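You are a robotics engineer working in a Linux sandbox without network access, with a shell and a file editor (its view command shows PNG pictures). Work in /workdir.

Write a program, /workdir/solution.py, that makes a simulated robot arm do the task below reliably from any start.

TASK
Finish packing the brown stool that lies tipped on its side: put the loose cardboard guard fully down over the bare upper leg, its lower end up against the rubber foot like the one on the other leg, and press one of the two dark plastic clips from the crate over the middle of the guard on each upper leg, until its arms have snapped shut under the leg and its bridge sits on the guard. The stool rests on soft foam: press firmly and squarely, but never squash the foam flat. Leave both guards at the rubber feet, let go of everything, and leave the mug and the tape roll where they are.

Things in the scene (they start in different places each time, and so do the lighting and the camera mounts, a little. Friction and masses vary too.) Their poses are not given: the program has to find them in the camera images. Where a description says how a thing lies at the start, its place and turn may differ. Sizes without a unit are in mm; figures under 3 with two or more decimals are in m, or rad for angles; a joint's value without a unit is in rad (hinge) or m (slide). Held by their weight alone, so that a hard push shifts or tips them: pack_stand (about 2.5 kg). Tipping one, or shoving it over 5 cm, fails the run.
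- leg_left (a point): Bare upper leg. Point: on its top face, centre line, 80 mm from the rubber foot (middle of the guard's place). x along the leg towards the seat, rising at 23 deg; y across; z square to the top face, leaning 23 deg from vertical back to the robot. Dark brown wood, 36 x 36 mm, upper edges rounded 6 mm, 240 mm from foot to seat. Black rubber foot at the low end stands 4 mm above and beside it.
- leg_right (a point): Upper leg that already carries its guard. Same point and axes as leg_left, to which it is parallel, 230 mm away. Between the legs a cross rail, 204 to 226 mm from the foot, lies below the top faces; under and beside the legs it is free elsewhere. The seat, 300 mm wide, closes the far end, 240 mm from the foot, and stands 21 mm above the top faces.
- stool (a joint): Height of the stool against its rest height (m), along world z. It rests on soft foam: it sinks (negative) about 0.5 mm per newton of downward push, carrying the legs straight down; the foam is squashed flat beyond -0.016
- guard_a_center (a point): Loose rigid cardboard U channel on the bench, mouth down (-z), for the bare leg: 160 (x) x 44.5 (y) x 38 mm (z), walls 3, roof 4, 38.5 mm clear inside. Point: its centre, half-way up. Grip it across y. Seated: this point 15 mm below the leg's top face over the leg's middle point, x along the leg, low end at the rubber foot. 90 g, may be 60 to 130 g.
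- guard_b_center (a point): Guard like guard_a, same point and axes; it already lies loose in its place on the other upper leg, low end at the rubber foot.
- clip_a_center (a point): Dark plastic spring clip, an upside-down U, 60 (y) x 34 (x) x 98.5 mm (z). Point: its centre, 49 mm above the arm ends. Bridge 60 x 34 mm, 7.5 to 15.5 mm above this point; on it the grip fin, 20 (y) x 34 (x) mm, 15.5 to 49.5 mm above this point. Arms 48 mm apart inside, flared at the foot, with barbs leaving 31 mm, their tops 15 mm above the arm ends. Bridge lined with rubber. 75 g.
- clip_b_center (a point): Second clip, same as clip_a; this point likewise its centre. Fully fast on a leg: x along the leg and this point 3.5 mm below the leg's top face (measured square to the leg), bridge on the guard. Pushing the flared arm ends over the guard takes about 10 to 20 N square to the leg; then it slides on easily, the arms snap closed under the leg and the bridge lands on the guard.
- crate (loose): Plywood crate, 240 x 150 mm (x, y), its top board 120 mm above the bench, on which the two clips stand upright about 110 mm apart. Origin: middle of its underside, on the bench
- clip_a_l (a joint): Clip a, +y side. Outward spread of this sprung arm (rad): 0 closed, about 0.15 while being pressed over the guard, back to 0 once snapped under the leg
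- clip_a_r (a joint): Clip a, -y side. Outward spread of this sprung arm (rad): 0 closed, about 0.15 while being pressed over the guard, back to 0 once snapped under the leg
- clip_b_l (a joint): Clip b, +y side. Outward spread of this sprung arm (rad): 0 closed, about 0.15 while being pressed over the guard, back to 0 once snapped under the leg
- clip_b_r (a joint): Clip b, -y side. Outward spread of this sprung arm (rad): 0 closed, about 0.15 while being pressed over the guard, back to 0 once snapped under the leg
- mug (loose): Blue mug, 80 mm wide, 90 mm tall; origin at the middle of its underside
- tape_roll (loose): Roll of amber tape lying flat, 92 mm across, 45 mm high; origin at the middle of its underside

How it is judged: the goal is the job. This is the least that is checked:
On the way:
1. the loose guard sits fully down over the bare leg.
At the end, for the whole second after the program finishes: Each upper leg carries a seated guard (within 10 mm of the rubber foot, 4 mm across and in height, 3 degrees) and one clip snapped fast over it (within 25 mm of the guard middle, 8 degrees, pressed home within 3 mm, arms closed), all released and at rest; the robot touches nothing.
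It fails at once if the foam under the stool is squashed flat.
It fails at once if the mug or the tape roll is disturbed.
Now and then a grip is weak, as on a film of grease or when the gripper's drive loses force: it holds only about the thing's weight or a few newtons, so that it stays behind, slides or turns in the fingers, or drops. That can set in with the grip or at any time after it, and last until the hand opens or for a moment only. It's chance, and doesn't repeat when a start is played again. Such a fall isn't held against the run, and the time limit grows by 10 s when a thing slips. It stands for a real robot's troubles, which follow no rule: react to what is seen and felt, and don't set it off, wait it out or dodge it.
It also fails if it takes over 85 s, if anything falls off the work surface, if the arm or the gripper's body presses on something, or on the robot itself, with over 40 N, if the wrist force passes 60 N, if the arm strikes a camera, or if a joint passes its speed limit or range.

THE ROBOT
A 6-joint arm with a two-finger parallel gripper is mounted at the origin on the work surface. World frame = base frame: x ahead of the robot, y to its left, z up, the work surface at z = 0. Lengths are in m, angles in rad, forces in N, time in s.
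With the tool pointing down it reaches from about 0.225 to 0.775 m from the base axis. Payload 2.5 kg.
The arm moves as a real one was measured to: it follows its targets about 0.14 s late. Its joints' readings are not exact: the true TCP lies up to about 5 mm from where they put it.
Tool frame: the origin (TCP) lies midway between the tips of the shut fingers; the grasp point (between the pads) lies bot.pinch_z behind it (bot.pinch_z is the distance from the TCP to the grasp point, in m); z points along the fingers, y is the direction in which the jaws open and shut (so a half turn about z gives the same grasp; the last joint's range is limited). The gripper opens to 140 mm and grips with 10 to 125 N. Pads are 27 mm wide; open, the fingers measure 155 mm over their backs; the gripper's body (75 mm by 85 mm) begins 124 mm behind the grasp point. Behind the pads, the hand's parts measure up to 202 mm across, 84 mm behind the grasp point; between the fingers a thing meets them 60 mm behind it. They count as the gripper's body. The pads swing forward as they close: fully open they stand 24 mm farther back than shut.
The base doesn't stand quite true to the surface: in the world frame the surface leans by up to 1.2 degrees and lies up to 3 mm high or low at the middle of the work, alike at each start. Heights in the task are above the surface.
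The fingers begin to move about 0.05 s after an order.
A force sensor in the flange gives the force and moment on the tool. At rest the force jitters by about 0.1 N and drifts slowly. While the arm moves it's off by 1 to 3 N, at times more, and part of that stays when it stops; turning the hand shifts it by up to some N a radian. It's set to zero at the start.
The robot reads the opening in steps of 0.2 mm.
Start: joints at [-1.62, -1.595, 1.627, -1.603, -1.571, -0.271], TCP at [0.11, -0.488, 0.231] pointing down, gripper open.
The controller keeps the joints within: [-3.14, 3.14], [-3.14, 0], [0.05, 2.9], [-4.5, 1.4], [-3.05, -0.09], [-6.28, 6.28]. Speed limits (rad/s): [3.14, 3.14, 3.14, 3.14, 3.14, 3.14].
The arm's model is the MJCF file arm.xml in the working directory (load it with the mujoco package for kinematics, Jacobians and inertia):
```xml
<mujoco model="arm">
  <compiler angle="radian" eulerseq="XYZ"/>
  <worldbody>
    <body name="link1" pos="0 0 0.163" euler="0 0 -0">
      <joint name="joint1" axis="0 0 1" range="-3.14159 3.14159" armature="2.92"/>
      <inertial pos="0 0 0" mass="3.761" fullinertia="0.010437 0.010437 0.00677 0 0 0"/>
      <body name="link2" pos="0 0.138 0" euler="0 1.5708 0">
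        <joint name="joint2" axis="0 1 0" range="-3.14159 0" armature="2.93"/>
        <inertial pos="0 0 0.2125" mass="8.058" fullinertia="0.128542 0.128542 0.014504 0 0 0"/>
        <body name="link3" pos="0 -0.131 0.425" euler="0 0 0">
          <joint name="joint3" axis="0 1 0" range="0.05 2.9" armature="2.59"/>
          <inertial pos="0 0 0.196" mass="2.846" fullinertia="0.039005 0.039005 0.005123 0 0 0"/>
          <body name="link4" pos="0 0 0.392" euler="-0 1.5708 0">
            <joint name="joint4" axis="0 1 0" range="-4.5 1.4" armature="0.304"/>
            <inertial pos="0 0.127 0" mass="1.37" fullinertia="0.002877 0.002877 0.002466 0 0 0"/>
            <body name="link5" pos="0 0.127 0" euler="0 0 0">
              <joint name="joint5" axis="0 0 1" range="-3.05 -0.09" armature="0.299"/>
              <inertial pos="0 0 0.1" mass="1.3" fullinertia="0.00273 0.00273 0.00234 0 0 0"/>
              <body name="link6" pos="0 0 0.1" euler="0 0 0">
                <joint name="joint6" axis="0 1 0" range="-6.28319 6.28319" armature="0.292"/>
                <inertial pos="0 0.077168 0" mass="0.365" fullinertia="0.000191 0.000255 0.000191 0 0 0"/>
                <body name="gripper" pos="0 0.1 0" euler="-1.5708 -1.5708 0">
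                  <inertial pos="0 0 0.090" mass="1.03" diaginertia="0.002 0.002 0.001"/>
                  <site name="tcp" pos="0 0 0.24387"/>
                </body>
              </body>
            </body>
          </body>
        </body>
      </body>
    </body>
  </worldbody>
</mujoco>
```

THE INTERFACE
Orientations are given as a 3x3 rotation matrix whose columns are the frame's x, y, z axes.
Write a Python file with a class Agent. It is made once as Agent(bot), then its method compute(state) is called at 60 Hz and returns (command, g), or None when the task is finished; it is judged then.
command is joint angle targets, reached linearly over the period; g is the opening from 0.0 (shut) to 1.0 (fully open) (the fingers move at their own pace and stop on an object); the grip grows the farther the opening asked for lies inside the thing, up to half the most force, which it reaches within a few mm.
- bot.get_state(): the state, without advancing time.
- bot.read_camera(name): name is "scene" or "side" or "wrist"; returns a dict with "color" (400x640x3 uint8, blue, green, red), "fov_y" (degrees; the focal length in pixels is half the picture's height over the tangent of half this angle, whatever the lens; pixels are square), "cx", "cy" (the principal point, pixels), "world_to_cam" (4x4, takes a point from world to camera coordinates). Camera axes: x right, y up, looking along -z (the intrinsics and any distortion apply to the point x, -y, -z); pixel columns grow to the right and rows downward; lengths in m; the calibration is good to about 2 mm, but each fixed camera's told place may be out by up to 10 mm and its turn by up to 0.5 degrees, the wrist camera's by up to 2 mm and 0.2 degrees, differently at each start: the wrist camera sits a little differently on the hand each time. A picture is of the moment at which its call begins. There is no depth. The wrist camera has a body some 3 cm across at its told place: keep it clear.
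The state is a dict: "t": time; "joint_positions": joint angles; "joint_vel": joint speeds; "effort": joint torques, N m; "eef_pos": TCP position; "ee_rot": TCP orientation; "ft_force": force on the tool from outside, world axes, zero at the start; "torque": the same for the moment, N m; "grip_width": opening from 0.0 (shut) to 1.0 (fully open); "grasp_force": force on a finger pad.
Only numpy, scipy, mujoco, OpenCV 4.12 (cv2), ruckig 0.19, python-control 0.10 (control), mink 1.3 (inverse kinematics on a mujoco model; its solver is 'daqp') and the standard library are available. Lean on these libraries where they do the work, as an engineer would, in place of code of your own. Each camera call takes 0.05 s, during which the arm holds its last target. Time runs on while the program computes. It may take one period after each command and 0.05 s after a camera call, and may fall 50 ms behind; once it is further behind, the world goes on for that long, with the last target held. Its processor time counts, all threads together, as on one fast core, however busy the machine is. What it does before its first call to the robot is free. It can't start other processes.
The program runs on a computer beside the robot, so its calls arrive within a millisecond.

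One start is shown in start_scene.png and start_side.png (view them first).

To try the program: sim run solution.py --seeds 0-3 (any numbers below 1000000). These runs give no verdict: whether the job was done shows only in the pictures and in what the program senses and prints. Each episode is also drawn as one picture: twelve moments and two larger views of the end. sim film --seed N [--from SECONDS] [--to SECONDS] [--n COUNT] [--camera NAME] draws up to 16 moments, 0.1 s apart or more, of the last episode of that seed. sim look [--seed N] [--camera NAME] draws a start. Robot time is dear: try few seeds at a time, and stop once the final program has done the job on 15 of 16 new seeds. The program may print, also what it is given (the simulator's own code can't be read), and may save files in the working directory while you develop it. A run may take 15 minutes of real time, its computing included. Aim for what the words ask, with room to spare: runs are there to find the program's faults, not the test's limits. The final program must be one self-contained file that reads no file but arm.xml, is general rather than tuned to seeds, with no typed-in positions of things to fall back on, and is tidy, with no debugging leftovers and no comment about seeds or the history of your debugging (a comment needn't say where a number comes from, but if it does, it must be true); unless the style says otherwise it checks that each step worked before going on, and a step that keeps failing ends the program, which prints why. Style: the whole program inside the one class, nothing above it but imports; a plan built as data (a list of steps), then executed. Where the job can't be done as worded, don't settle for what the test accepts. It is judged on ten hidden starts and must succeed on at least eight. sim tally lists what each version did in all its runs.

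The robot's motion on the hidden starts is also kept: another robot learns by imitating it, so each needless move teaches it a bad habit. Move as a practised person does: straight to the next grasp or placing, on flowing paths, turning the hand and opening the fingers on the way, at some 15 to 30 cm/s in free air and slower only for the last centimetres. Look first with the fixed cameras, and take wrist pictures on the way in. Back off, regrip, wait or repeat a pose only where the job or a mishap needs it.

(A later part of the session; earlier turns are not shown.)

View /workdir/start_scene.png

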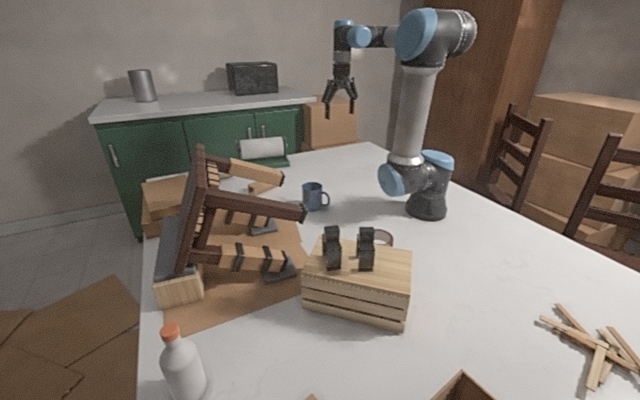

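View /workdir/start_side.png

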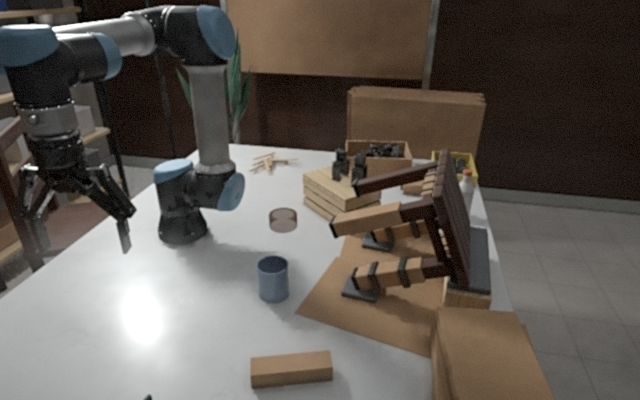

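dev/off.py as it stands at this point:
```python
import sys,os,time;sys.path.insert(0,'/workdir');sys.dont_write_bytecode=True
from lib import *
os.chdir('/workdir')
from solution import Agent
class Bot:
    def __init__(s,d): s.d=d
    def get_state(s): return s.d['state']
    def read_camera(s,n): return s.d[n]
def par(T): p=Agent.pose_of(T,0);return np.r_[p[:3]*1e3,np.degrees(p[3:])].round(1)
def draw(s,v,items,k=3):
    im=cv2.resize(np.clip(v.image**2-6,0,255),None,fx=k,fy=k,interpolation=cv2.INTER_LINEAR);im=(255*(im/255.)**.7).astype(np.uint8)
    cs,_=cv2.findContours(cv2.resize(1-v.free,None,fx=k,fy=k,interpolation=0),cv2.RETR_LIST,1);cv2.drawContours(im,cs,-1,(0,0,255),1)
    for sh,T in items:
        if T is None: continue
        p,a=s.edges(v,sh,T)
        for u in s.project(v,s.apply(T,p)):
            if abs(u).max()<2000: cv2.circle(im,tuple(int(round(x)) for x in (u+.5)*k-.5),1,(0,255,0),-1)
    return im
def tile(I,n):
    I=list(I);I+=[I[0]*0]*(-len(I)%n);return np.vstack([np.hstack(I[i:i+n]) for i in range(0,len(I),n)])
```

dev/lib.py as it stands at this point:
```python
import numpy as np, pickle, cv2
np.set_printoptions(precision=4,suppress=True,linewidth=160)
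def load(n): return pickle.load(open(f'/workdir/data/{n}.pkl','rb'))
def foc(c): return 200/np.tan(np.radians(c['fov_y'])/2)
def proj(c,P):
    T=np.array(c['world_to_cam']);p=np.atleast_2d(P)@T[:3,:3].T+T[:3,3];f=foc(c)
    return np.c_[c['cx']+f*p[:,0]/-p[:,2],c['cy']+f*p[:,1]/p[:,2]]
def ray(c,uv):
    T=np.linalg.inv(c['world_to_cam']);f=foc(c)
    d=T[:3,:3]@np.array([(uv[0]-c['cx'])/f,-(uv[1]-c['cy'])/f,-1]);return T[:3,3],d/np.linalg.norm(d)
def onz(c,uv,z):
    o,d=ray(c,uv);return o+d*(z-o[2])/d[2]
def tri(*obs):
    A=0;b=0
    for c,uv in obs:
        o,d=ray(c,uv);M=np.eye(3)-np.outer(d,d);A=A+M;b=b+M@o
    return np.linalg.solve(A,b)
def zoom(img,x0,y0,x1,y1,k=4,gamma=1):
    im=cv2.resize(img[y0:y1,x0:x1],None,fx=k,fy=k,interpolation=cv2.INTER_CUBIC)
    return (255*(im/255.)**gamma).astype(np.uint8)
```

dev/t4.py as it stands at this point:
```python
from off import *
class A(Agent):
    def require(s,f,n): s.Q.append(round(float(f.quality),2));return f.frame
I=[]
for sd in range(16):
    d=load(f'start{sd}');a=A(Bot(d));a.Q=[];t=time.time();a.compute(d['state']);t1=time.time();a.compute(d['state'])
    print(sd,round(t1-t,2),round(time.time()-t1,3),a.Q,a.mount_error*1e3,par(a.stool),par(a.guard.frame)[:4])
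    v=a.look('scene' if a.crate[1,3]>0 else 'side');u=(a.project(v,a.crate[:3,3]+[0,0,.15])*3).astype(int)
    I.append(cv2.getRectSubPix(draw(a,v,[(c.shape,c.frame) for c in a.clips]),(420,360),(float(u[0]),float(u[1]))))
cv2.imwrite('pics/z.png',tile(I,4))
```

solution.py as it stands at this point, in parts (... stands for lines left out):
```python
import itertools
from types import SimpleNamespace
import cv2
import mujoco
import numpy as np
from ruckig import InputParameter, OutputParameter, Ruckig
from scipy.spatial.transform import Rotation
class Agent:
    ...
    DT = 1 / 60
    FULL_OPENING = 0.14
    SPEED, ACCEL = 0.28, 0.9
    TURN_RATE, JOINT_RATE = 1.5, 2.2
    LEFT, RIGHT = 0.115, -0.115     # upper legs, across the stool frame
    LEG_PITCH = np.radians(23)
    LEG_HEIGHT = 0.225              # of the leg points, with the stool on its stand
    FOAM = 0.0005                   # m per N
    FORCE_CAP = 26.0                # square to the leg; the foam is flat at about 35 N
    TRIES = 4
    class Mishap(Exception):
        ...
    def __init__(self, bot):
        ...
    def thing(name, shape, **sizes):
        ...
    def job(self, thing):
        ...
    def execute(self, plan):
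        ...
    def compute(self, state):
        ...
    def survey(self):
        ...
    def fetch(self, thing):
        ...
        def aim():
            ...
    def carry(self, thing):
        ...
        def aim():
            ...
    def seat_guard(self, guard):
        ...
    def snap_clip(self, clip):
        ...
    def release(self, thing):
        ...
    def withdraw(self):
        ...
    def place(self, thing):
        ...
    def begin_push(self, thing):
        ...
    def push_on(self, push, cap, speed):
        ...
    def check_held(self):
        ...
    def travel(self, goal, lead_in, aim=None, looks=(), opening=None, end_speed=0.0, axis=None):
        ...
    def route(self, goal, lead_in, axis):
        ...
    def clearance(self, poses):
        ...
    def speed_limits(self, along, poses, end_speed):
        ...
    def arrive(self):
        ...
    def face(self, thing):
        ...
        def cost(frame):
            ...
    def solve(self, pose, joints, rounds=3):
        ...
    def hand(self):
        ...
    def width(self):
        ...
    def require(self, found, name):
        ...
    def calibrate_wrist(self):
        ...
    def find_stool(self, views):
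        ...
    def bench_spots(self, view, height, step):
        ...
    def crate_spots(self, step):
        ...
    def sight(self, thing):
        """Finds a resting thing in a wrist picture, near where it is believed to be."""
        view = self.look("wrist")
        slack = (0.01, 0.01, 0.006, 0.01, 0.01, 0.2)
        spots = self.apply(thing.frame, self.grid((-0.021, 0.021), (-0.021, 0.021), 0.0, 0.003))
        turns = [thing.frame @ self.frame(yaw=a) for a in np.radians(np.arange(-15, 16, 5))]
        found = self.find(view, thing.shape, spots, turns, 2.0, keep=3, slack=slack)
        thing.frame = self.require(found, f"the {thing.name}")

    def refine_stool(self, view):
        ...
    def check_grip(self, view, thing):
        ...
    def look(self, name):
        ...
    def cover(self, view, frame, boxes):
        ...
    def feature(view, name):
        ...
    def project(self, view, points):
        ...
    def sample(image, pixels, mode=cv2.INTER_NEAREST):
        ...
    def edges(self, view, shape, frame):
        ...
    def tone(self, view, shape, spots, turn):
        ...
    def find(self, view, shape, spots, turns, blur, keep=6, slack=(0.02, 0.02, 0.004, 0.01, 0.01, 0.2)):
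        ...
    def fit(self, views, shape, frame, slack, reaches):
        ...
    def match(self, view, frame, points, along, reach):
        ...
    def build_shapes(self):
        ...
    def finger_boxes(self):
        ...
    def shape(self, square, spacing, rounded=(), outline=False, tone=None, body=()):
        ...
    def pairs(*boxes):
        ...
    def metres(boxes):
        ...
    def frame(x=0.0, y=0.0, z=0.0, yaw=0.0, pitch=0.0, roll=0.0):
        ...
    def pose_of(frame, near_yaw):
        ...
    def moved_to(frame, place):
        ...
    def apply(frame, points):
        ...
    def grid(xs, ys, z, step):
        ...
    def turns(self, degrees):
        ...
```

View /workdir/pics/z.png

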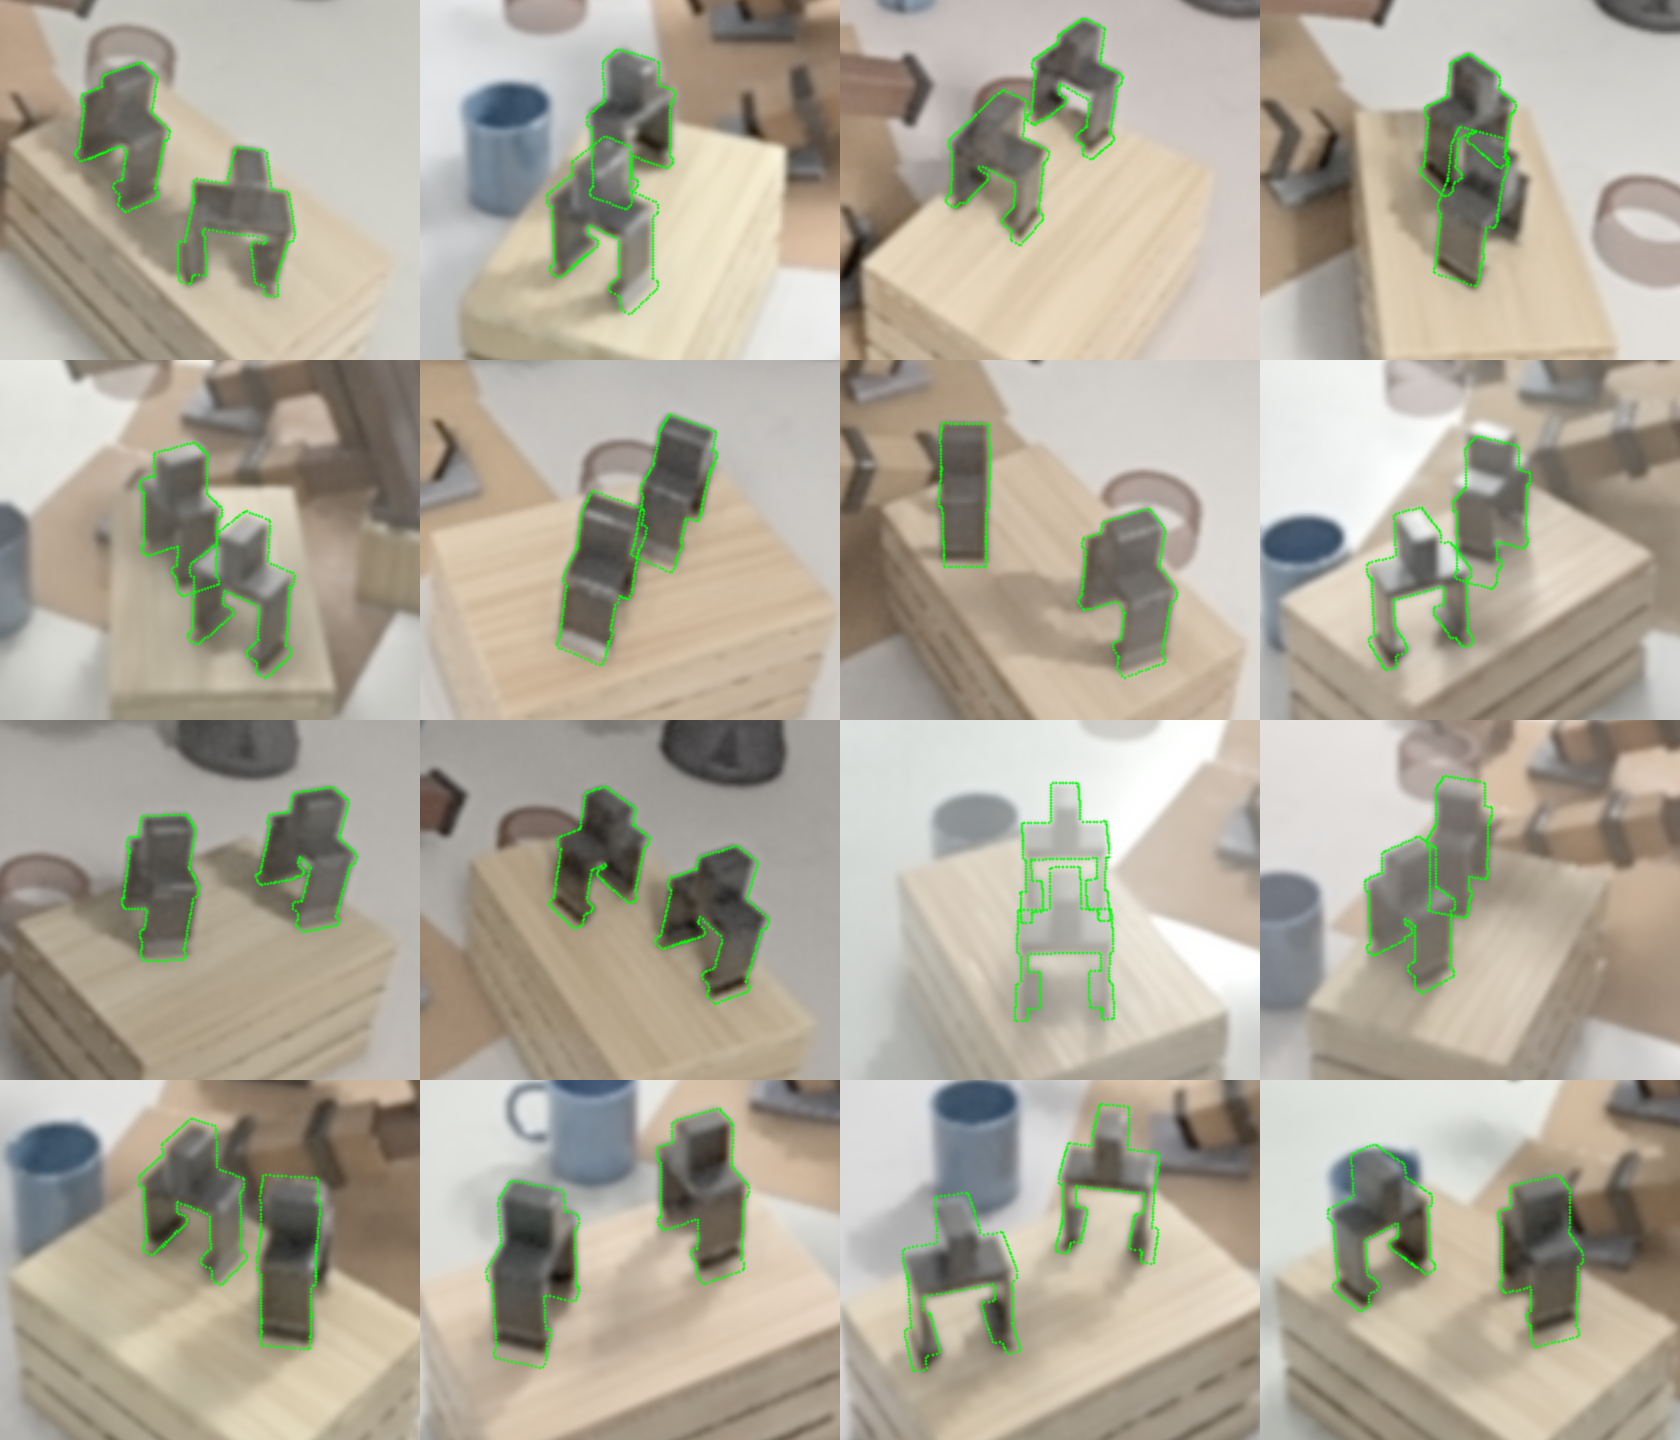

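```bash
cd /workdir; python - <<'E'
s=open('solution.py').read()
s=s.replace("np.radians(np.arange(-15, 16, 5))]","np.radians(np.arange(-42, 43, 6))]")
open('solution.py','w').write(s)
E
cat > dev/hook.py <<'E'


import pickle, time
Base = Agent
def par(T):
    p=Base.pose_of(T,0);return np.r_[p[:3]*1e3,np.degrees(p[3:])].round(1).tolist()
class Spy:
    def __init__(s,bot): s.bot=bot;s.shots=[]
    def get_state(s): s.st=s.bot.get_state();return s.st
    def read_camera(s,n):
        c=s.bot.read_camera(n);s.shots.append(dict(c,name=n,state=s.st,fits=[]));return c
class Agent(Base):
    def __init__(s,bot):
        s.log=[];s.stepname='';s.depth=0;s.pl=[]
        for n in 'survey fetch carry seat_guard snap_clip release withdraw recover stand_up set_down relocate'.split():
            if hasattr(s,n): setattr(s,n,s.wrap(n,getattr(s,n)))
        super().__init__(Spy(bot))
    def say(s,*a): print('%.2f'%s.state['t'],*a)
    def wrap(s,n,f):
        def g(*a,**k):
            s.stepname=n;s.pl=[];t0=s.state['t']
            try: yield from f(*a,**k)
            finally:
                if s.pl:
                    P=np.array(s.pl);s.say(n,'dur %.1f'%(s.state['t']-t0),'Fmax',np.abs(P[:,1:4]).max(0).round(1),'gap end %.1f min %.1f'%(P[-1,0]*1e3,P[:,0].min()*1e3),'xy',(P[-1,4:6]*1e3).round(1))
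            if n=='survey': s.say('stool',par(s.stool),'mount',(s.mount_error*1e3).round(1))
            if n=='release': s.say('RELEASED',a[0].name,par(np.linalg.inv(s.place(a[0]))@a[0].frame),'guard',par(np.linalg.inv(s.place(s.guard))@s.guard.frame)[0])
        g.__name__=n;return g
    def shname(s,sh):
        for k,v in vars(s).items():
            if v is sh: return k
        for i,v in enumerate(s.stool_shapes):
            if v is sh: return 'stool%d'%i
    def note(s,sh,r,kind):
        if r.frame is not None and s.shname(sh): s.bot.shots[-1]['fits'].append((s.shname(sh),r.frame,float(r.quality),kind))
    def look(s,n):
        v=super().look(n);s.bot.shots[-1].update(step=s.stepname,mount=s.mount_error.copy(),held=s.held and (s.held.name,s.held.grip),stool=s.stool,frames=[t.frame for t in s.things]);return v
    def find(s,v,sh,*a,**k):
        s.depth+=1;r=super().find(v,sh,*a,**k);s.depth-=1;s.note(sh,r,'find');return r
    def fit(s,v,sh,*a,**k):
        r=super().fit(v,sh,*a,**k)
        if not s.depth: s.note(sh,r,'fit')
        return r
    def push_on(s,p,*a,**k):
        yield from super().push_on(p,*a,**k);s.pl.append(np.r_[p.gap,p.force,p.target])
    def compute(s,st):
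        t=time.process_time()
        try: r=super().compute(st)
        except Exception:
            import traceback;print(traceback.format_exc());r=None
        s.log.append((st,s.pose.copy(),s.stepname,s.pl[-1] if s.pl else None,time.process_time()-t))
        if r is None:
            k=int(abs(s.bot.shots[1]['world_to_cam'][0][3])*1e7);print('ID',k)
            pickle.dump(dict(shots=s.bot.shots,log=s.log),open('data/r_%d.pkl'%k,'wb'))
        return r
E
cat > dev/run.sh <<'E'
cd /workdir; cat solution.py dev/hook.py $2 > dev/traced.py; sim run dev/traced.py --seeds $1 > out.txt; grep -v -e '^ *ID' -e printed: out.txt
python - <<'P'
import re,os
for b in re.split(r'(?m)^(?=seed \d+:)',open('out.txt').read()):
    m=re.match(r'seed (\d+):.*?ID (\d+)',b,re.S)
    if m: os.rename(f'data/r_{m[2]}.pkl',f'data/run{m[1]}.pkl')
P
E
cat > dev/show.py <<'E'
from off import *
def mk(c):
    a=mk.a;a.bot=Bot({'state':c['state'],c['name']:c});a.mount_error=c['mount'];return a,a.look(c['name'])
mk.a=Agent(None)
def sh(a,n): return a.stool_shapes[int(n[-1])] if n.startswith('stool') else getattr(a,n)
if __name__=='__main__':
    R=load('run'+sys.argv[1]);I=[];sel=eval(sys.argv[2]) if len(sys.argv)>2 else range(3,len(R['shots']))
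    for i in sel:
        c=R['shots'][i];a,v=mk(c)
        for n,T,q,k in c['fits']: print(i,c['step'],round(c['state']['t'],2),n,k,round(q,2),par(T),par(np.linalg.inv(a.hand())@T) if 'stool' not in n else '')
        k=1 if len(sel)>6 else 1.5 if len(sel)>2 else 3
        im=draw(a,v,[(sh(a,n),T) for n,T in {f[0]:f[1] for f in c['fits']}.items()],k);cv2.putText(im,f"{i} {c['step']}",(5,20),0,.7,(0,255,255),2);I.append(im)
    cv2.imwrite('pics/z.png',tile(I,3 if k==1 else 2 if k<2 else 1))
E
cat > dev/pl.py <<'E'
from lib import *;import sys
L=load('run'+sys.argv[1])['log'];t0,t1=map(float,sys.argv[2:4]);n=int(sys.argv[4])
for st,p,nm,pl,dt in [l for l in L if t0<=l[0]['t']<=t1][::n]:
    print('%.2f %-10s'%(st['t'],nm),(st['eef_pos']*1e3).round(1),'F',st['ft_force'].round(1),'w %.1f g %.0f'%(st['grip_width']*140,st['grasp_force']),'' if pl is None else (pl*[1e3,1,1,1,1e3,1e3,1e3]).round(1))
E
bash dev/run.sh 2; cd dev; python show.py 2
```

View /workdir/pics/z.png

```text
seed 2: ran (25.47 s, 0.57 s of it while the program computed)
  peaks (forces smoothed over 0.04 s; joint_speed as a share of its limit): {'wrist_N': 22.94, 'joint_speed': 0.41}
    0.74 stool [621.6, 74.6, 220.0, -7.6, 23.1, 1.2] mount [-1.8 -1.4  0. ]
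    9.86 seat_guard dur 2.9 Fmax [4.4 1.3 9.4] gap end -4.2 min -5.3 xy [-2. -0.]
    10.03 RELEASED guard [-0.9, 0.1, -0.6, 0.2, -0.2, -0.0] guard -0.9
    16.02 snap_clip dur 1.9 Fmax [ 4.8  2.4 15.2] gap end -0.9 min -1.4 xy [ 0. -0.]
    16.18 RELEASED first clip [0.6, -0.6, -0.3, 0.0, -0.2, -0.0] guard 1.8
    22.99 snap_clip dur 2.4 Fmax [ 4.   2.2 21.1] gap end -4.0 min -4.2 xy [0. 0.]
    23.14 RELEASED second clip [-1.6, 1.0, -0.2, -0.1, -1.0, -0.0] guard -1.6
    Done: both upper legs carry a guard and a clip.
seed 2 drawn, picture: /workdir/pics/film_20_2.png
1 run
3 fetch 2.61 guard_shape find 0.79 [ 514.7 -268.9    9.9   -5.1   -0.     0. ] [  27.2   32.2 -119.3    2.    -0.     0. ]
4 fetch 2.94 guard_shape find 0.81 [ 513.6 -268.9    8.8   -5.4   -0.     0. ] [ -2.5   6.  -64.   -0.7  -0.    0. ]
5 carry 6.06 guard_shape fit 0.74 [580.5  92.7 319.5  -7.4  21.5   1.1] [ 0.1  0.3  5.9  0.  -0.  -0. ]
5 carry 6.06 stool0 find 0.56 [620.1  68.1 220.4  -8.1  23.    2. ] 
5 carry 6.06 stool0 fit 0.56 [620.   68.  220.4  -8.   23.    2. ] 
6 carry 6.56 guard_shape fit 0.77 [609.6 173.8 293.7  -8.   23.    1.9] [ 0.1  0.2  6.1  0.   0.  -0. ]
6 carry 6.56 stool0 fit 0.54 [619.4  68.  222.1  -8.3  23.1   2.2] 
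7 release 10.03 stool1 fit 0.46 [618.4  68.4 222.3  -8.4  23.3   2.2] 
7 release 10.03 guard_shape fit 0.76 [638.8 182.2 211.6  -8.2  23.1   2.1] [ 1.1  0.4 11.9  0.1  0.  -0. ]
8 fetch 10.99 clip_shape find 0.64 [428.3 241.3 166.6  23.6  -0.   -0.1] [-86.4  36.3 -79.8  13.   -5.4   0.9]
9 fetch 11.34 clip_shape find 0.67 [433.  235.5 165.8  18.9   0.   -0. ] [-12.5  -0.7 -76.2   0.   -0.1   0. ]
10 carry 13.16 clip_shape fit 0.62 [488.6 219.3 287.    3.7  12.7   1. ] [ -0.1   0.5 -18.9   0.   -0.4   0. ]
10 carry 13.16 stool1 fit 0.7 [616.9  67.  223.7  -8.2  23.    1.6] 
11 carry 13.66 clip_shape fit 0.61 [579.6 189.2 313.3  -8.1  23.    1.6] [  0.1   0.7 -18.5   0.    0.1   0. ]
11 carry 13.66 stool1 fit 0.58 [617.7  67.  220.1  -8.1  23.2   1.5] 
12 release 16.18 stool1 fit 0.49 [616.3  68.4 221.2  -8.1  23.9   2.2] 
12 release 16.18 clip_shape fit 0.41 [632.8 181.6 222.1  -8.1  23.7   2.2] [  1.2   0.5 -14.1   0.    0.5   0.6]
13 fetch 17.02 clip_shape find 0.55 [536.8 285.7 164.6  27.2  -0.1  -0. ] [ -33.4   48.4 -121.2   13.3   -7.5    1.5]
14 fetch 17.36 clip_shape find 0.66 [537.  283.6 164.3  28.6   0.    0.1] [ -3.2   2.5 -84.7   2.9  -0.2   0.1]
15 carry 19.69 clip_shape fit 0.62 [548.5  63.9 338.1  -2.5  20.3   1.9] [  0.2   0.5 -18.6   0.    0.   -0. ]
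15 carry 19.69 stool1 fit 0.67 [619.6  67.5 221.8  -8.3  23.4   1.6] 
16 carry 20.19 clip_shape fit 0.64 [564.  -30.5 312.7  -8.3  23.9   1.6] [  0.3   0.4 -18.3   0.    0.5   0. ]
16 carry 20.19 stool1 fit 0.63 [620.1  68.2 223.   -8.2  23.3   1.3] 
17 release 23.14 stool1 fit 0.54 [620.8  68.2 220.9  -7.8  23.9   1.3] 
17 release 23.14 clip_shape fit 0.51 [606.5 -44.8 214.5  -7.9  22.9   1.3] [  0.6   1.1 -16.7   0.3  -0.4   0.2]
```

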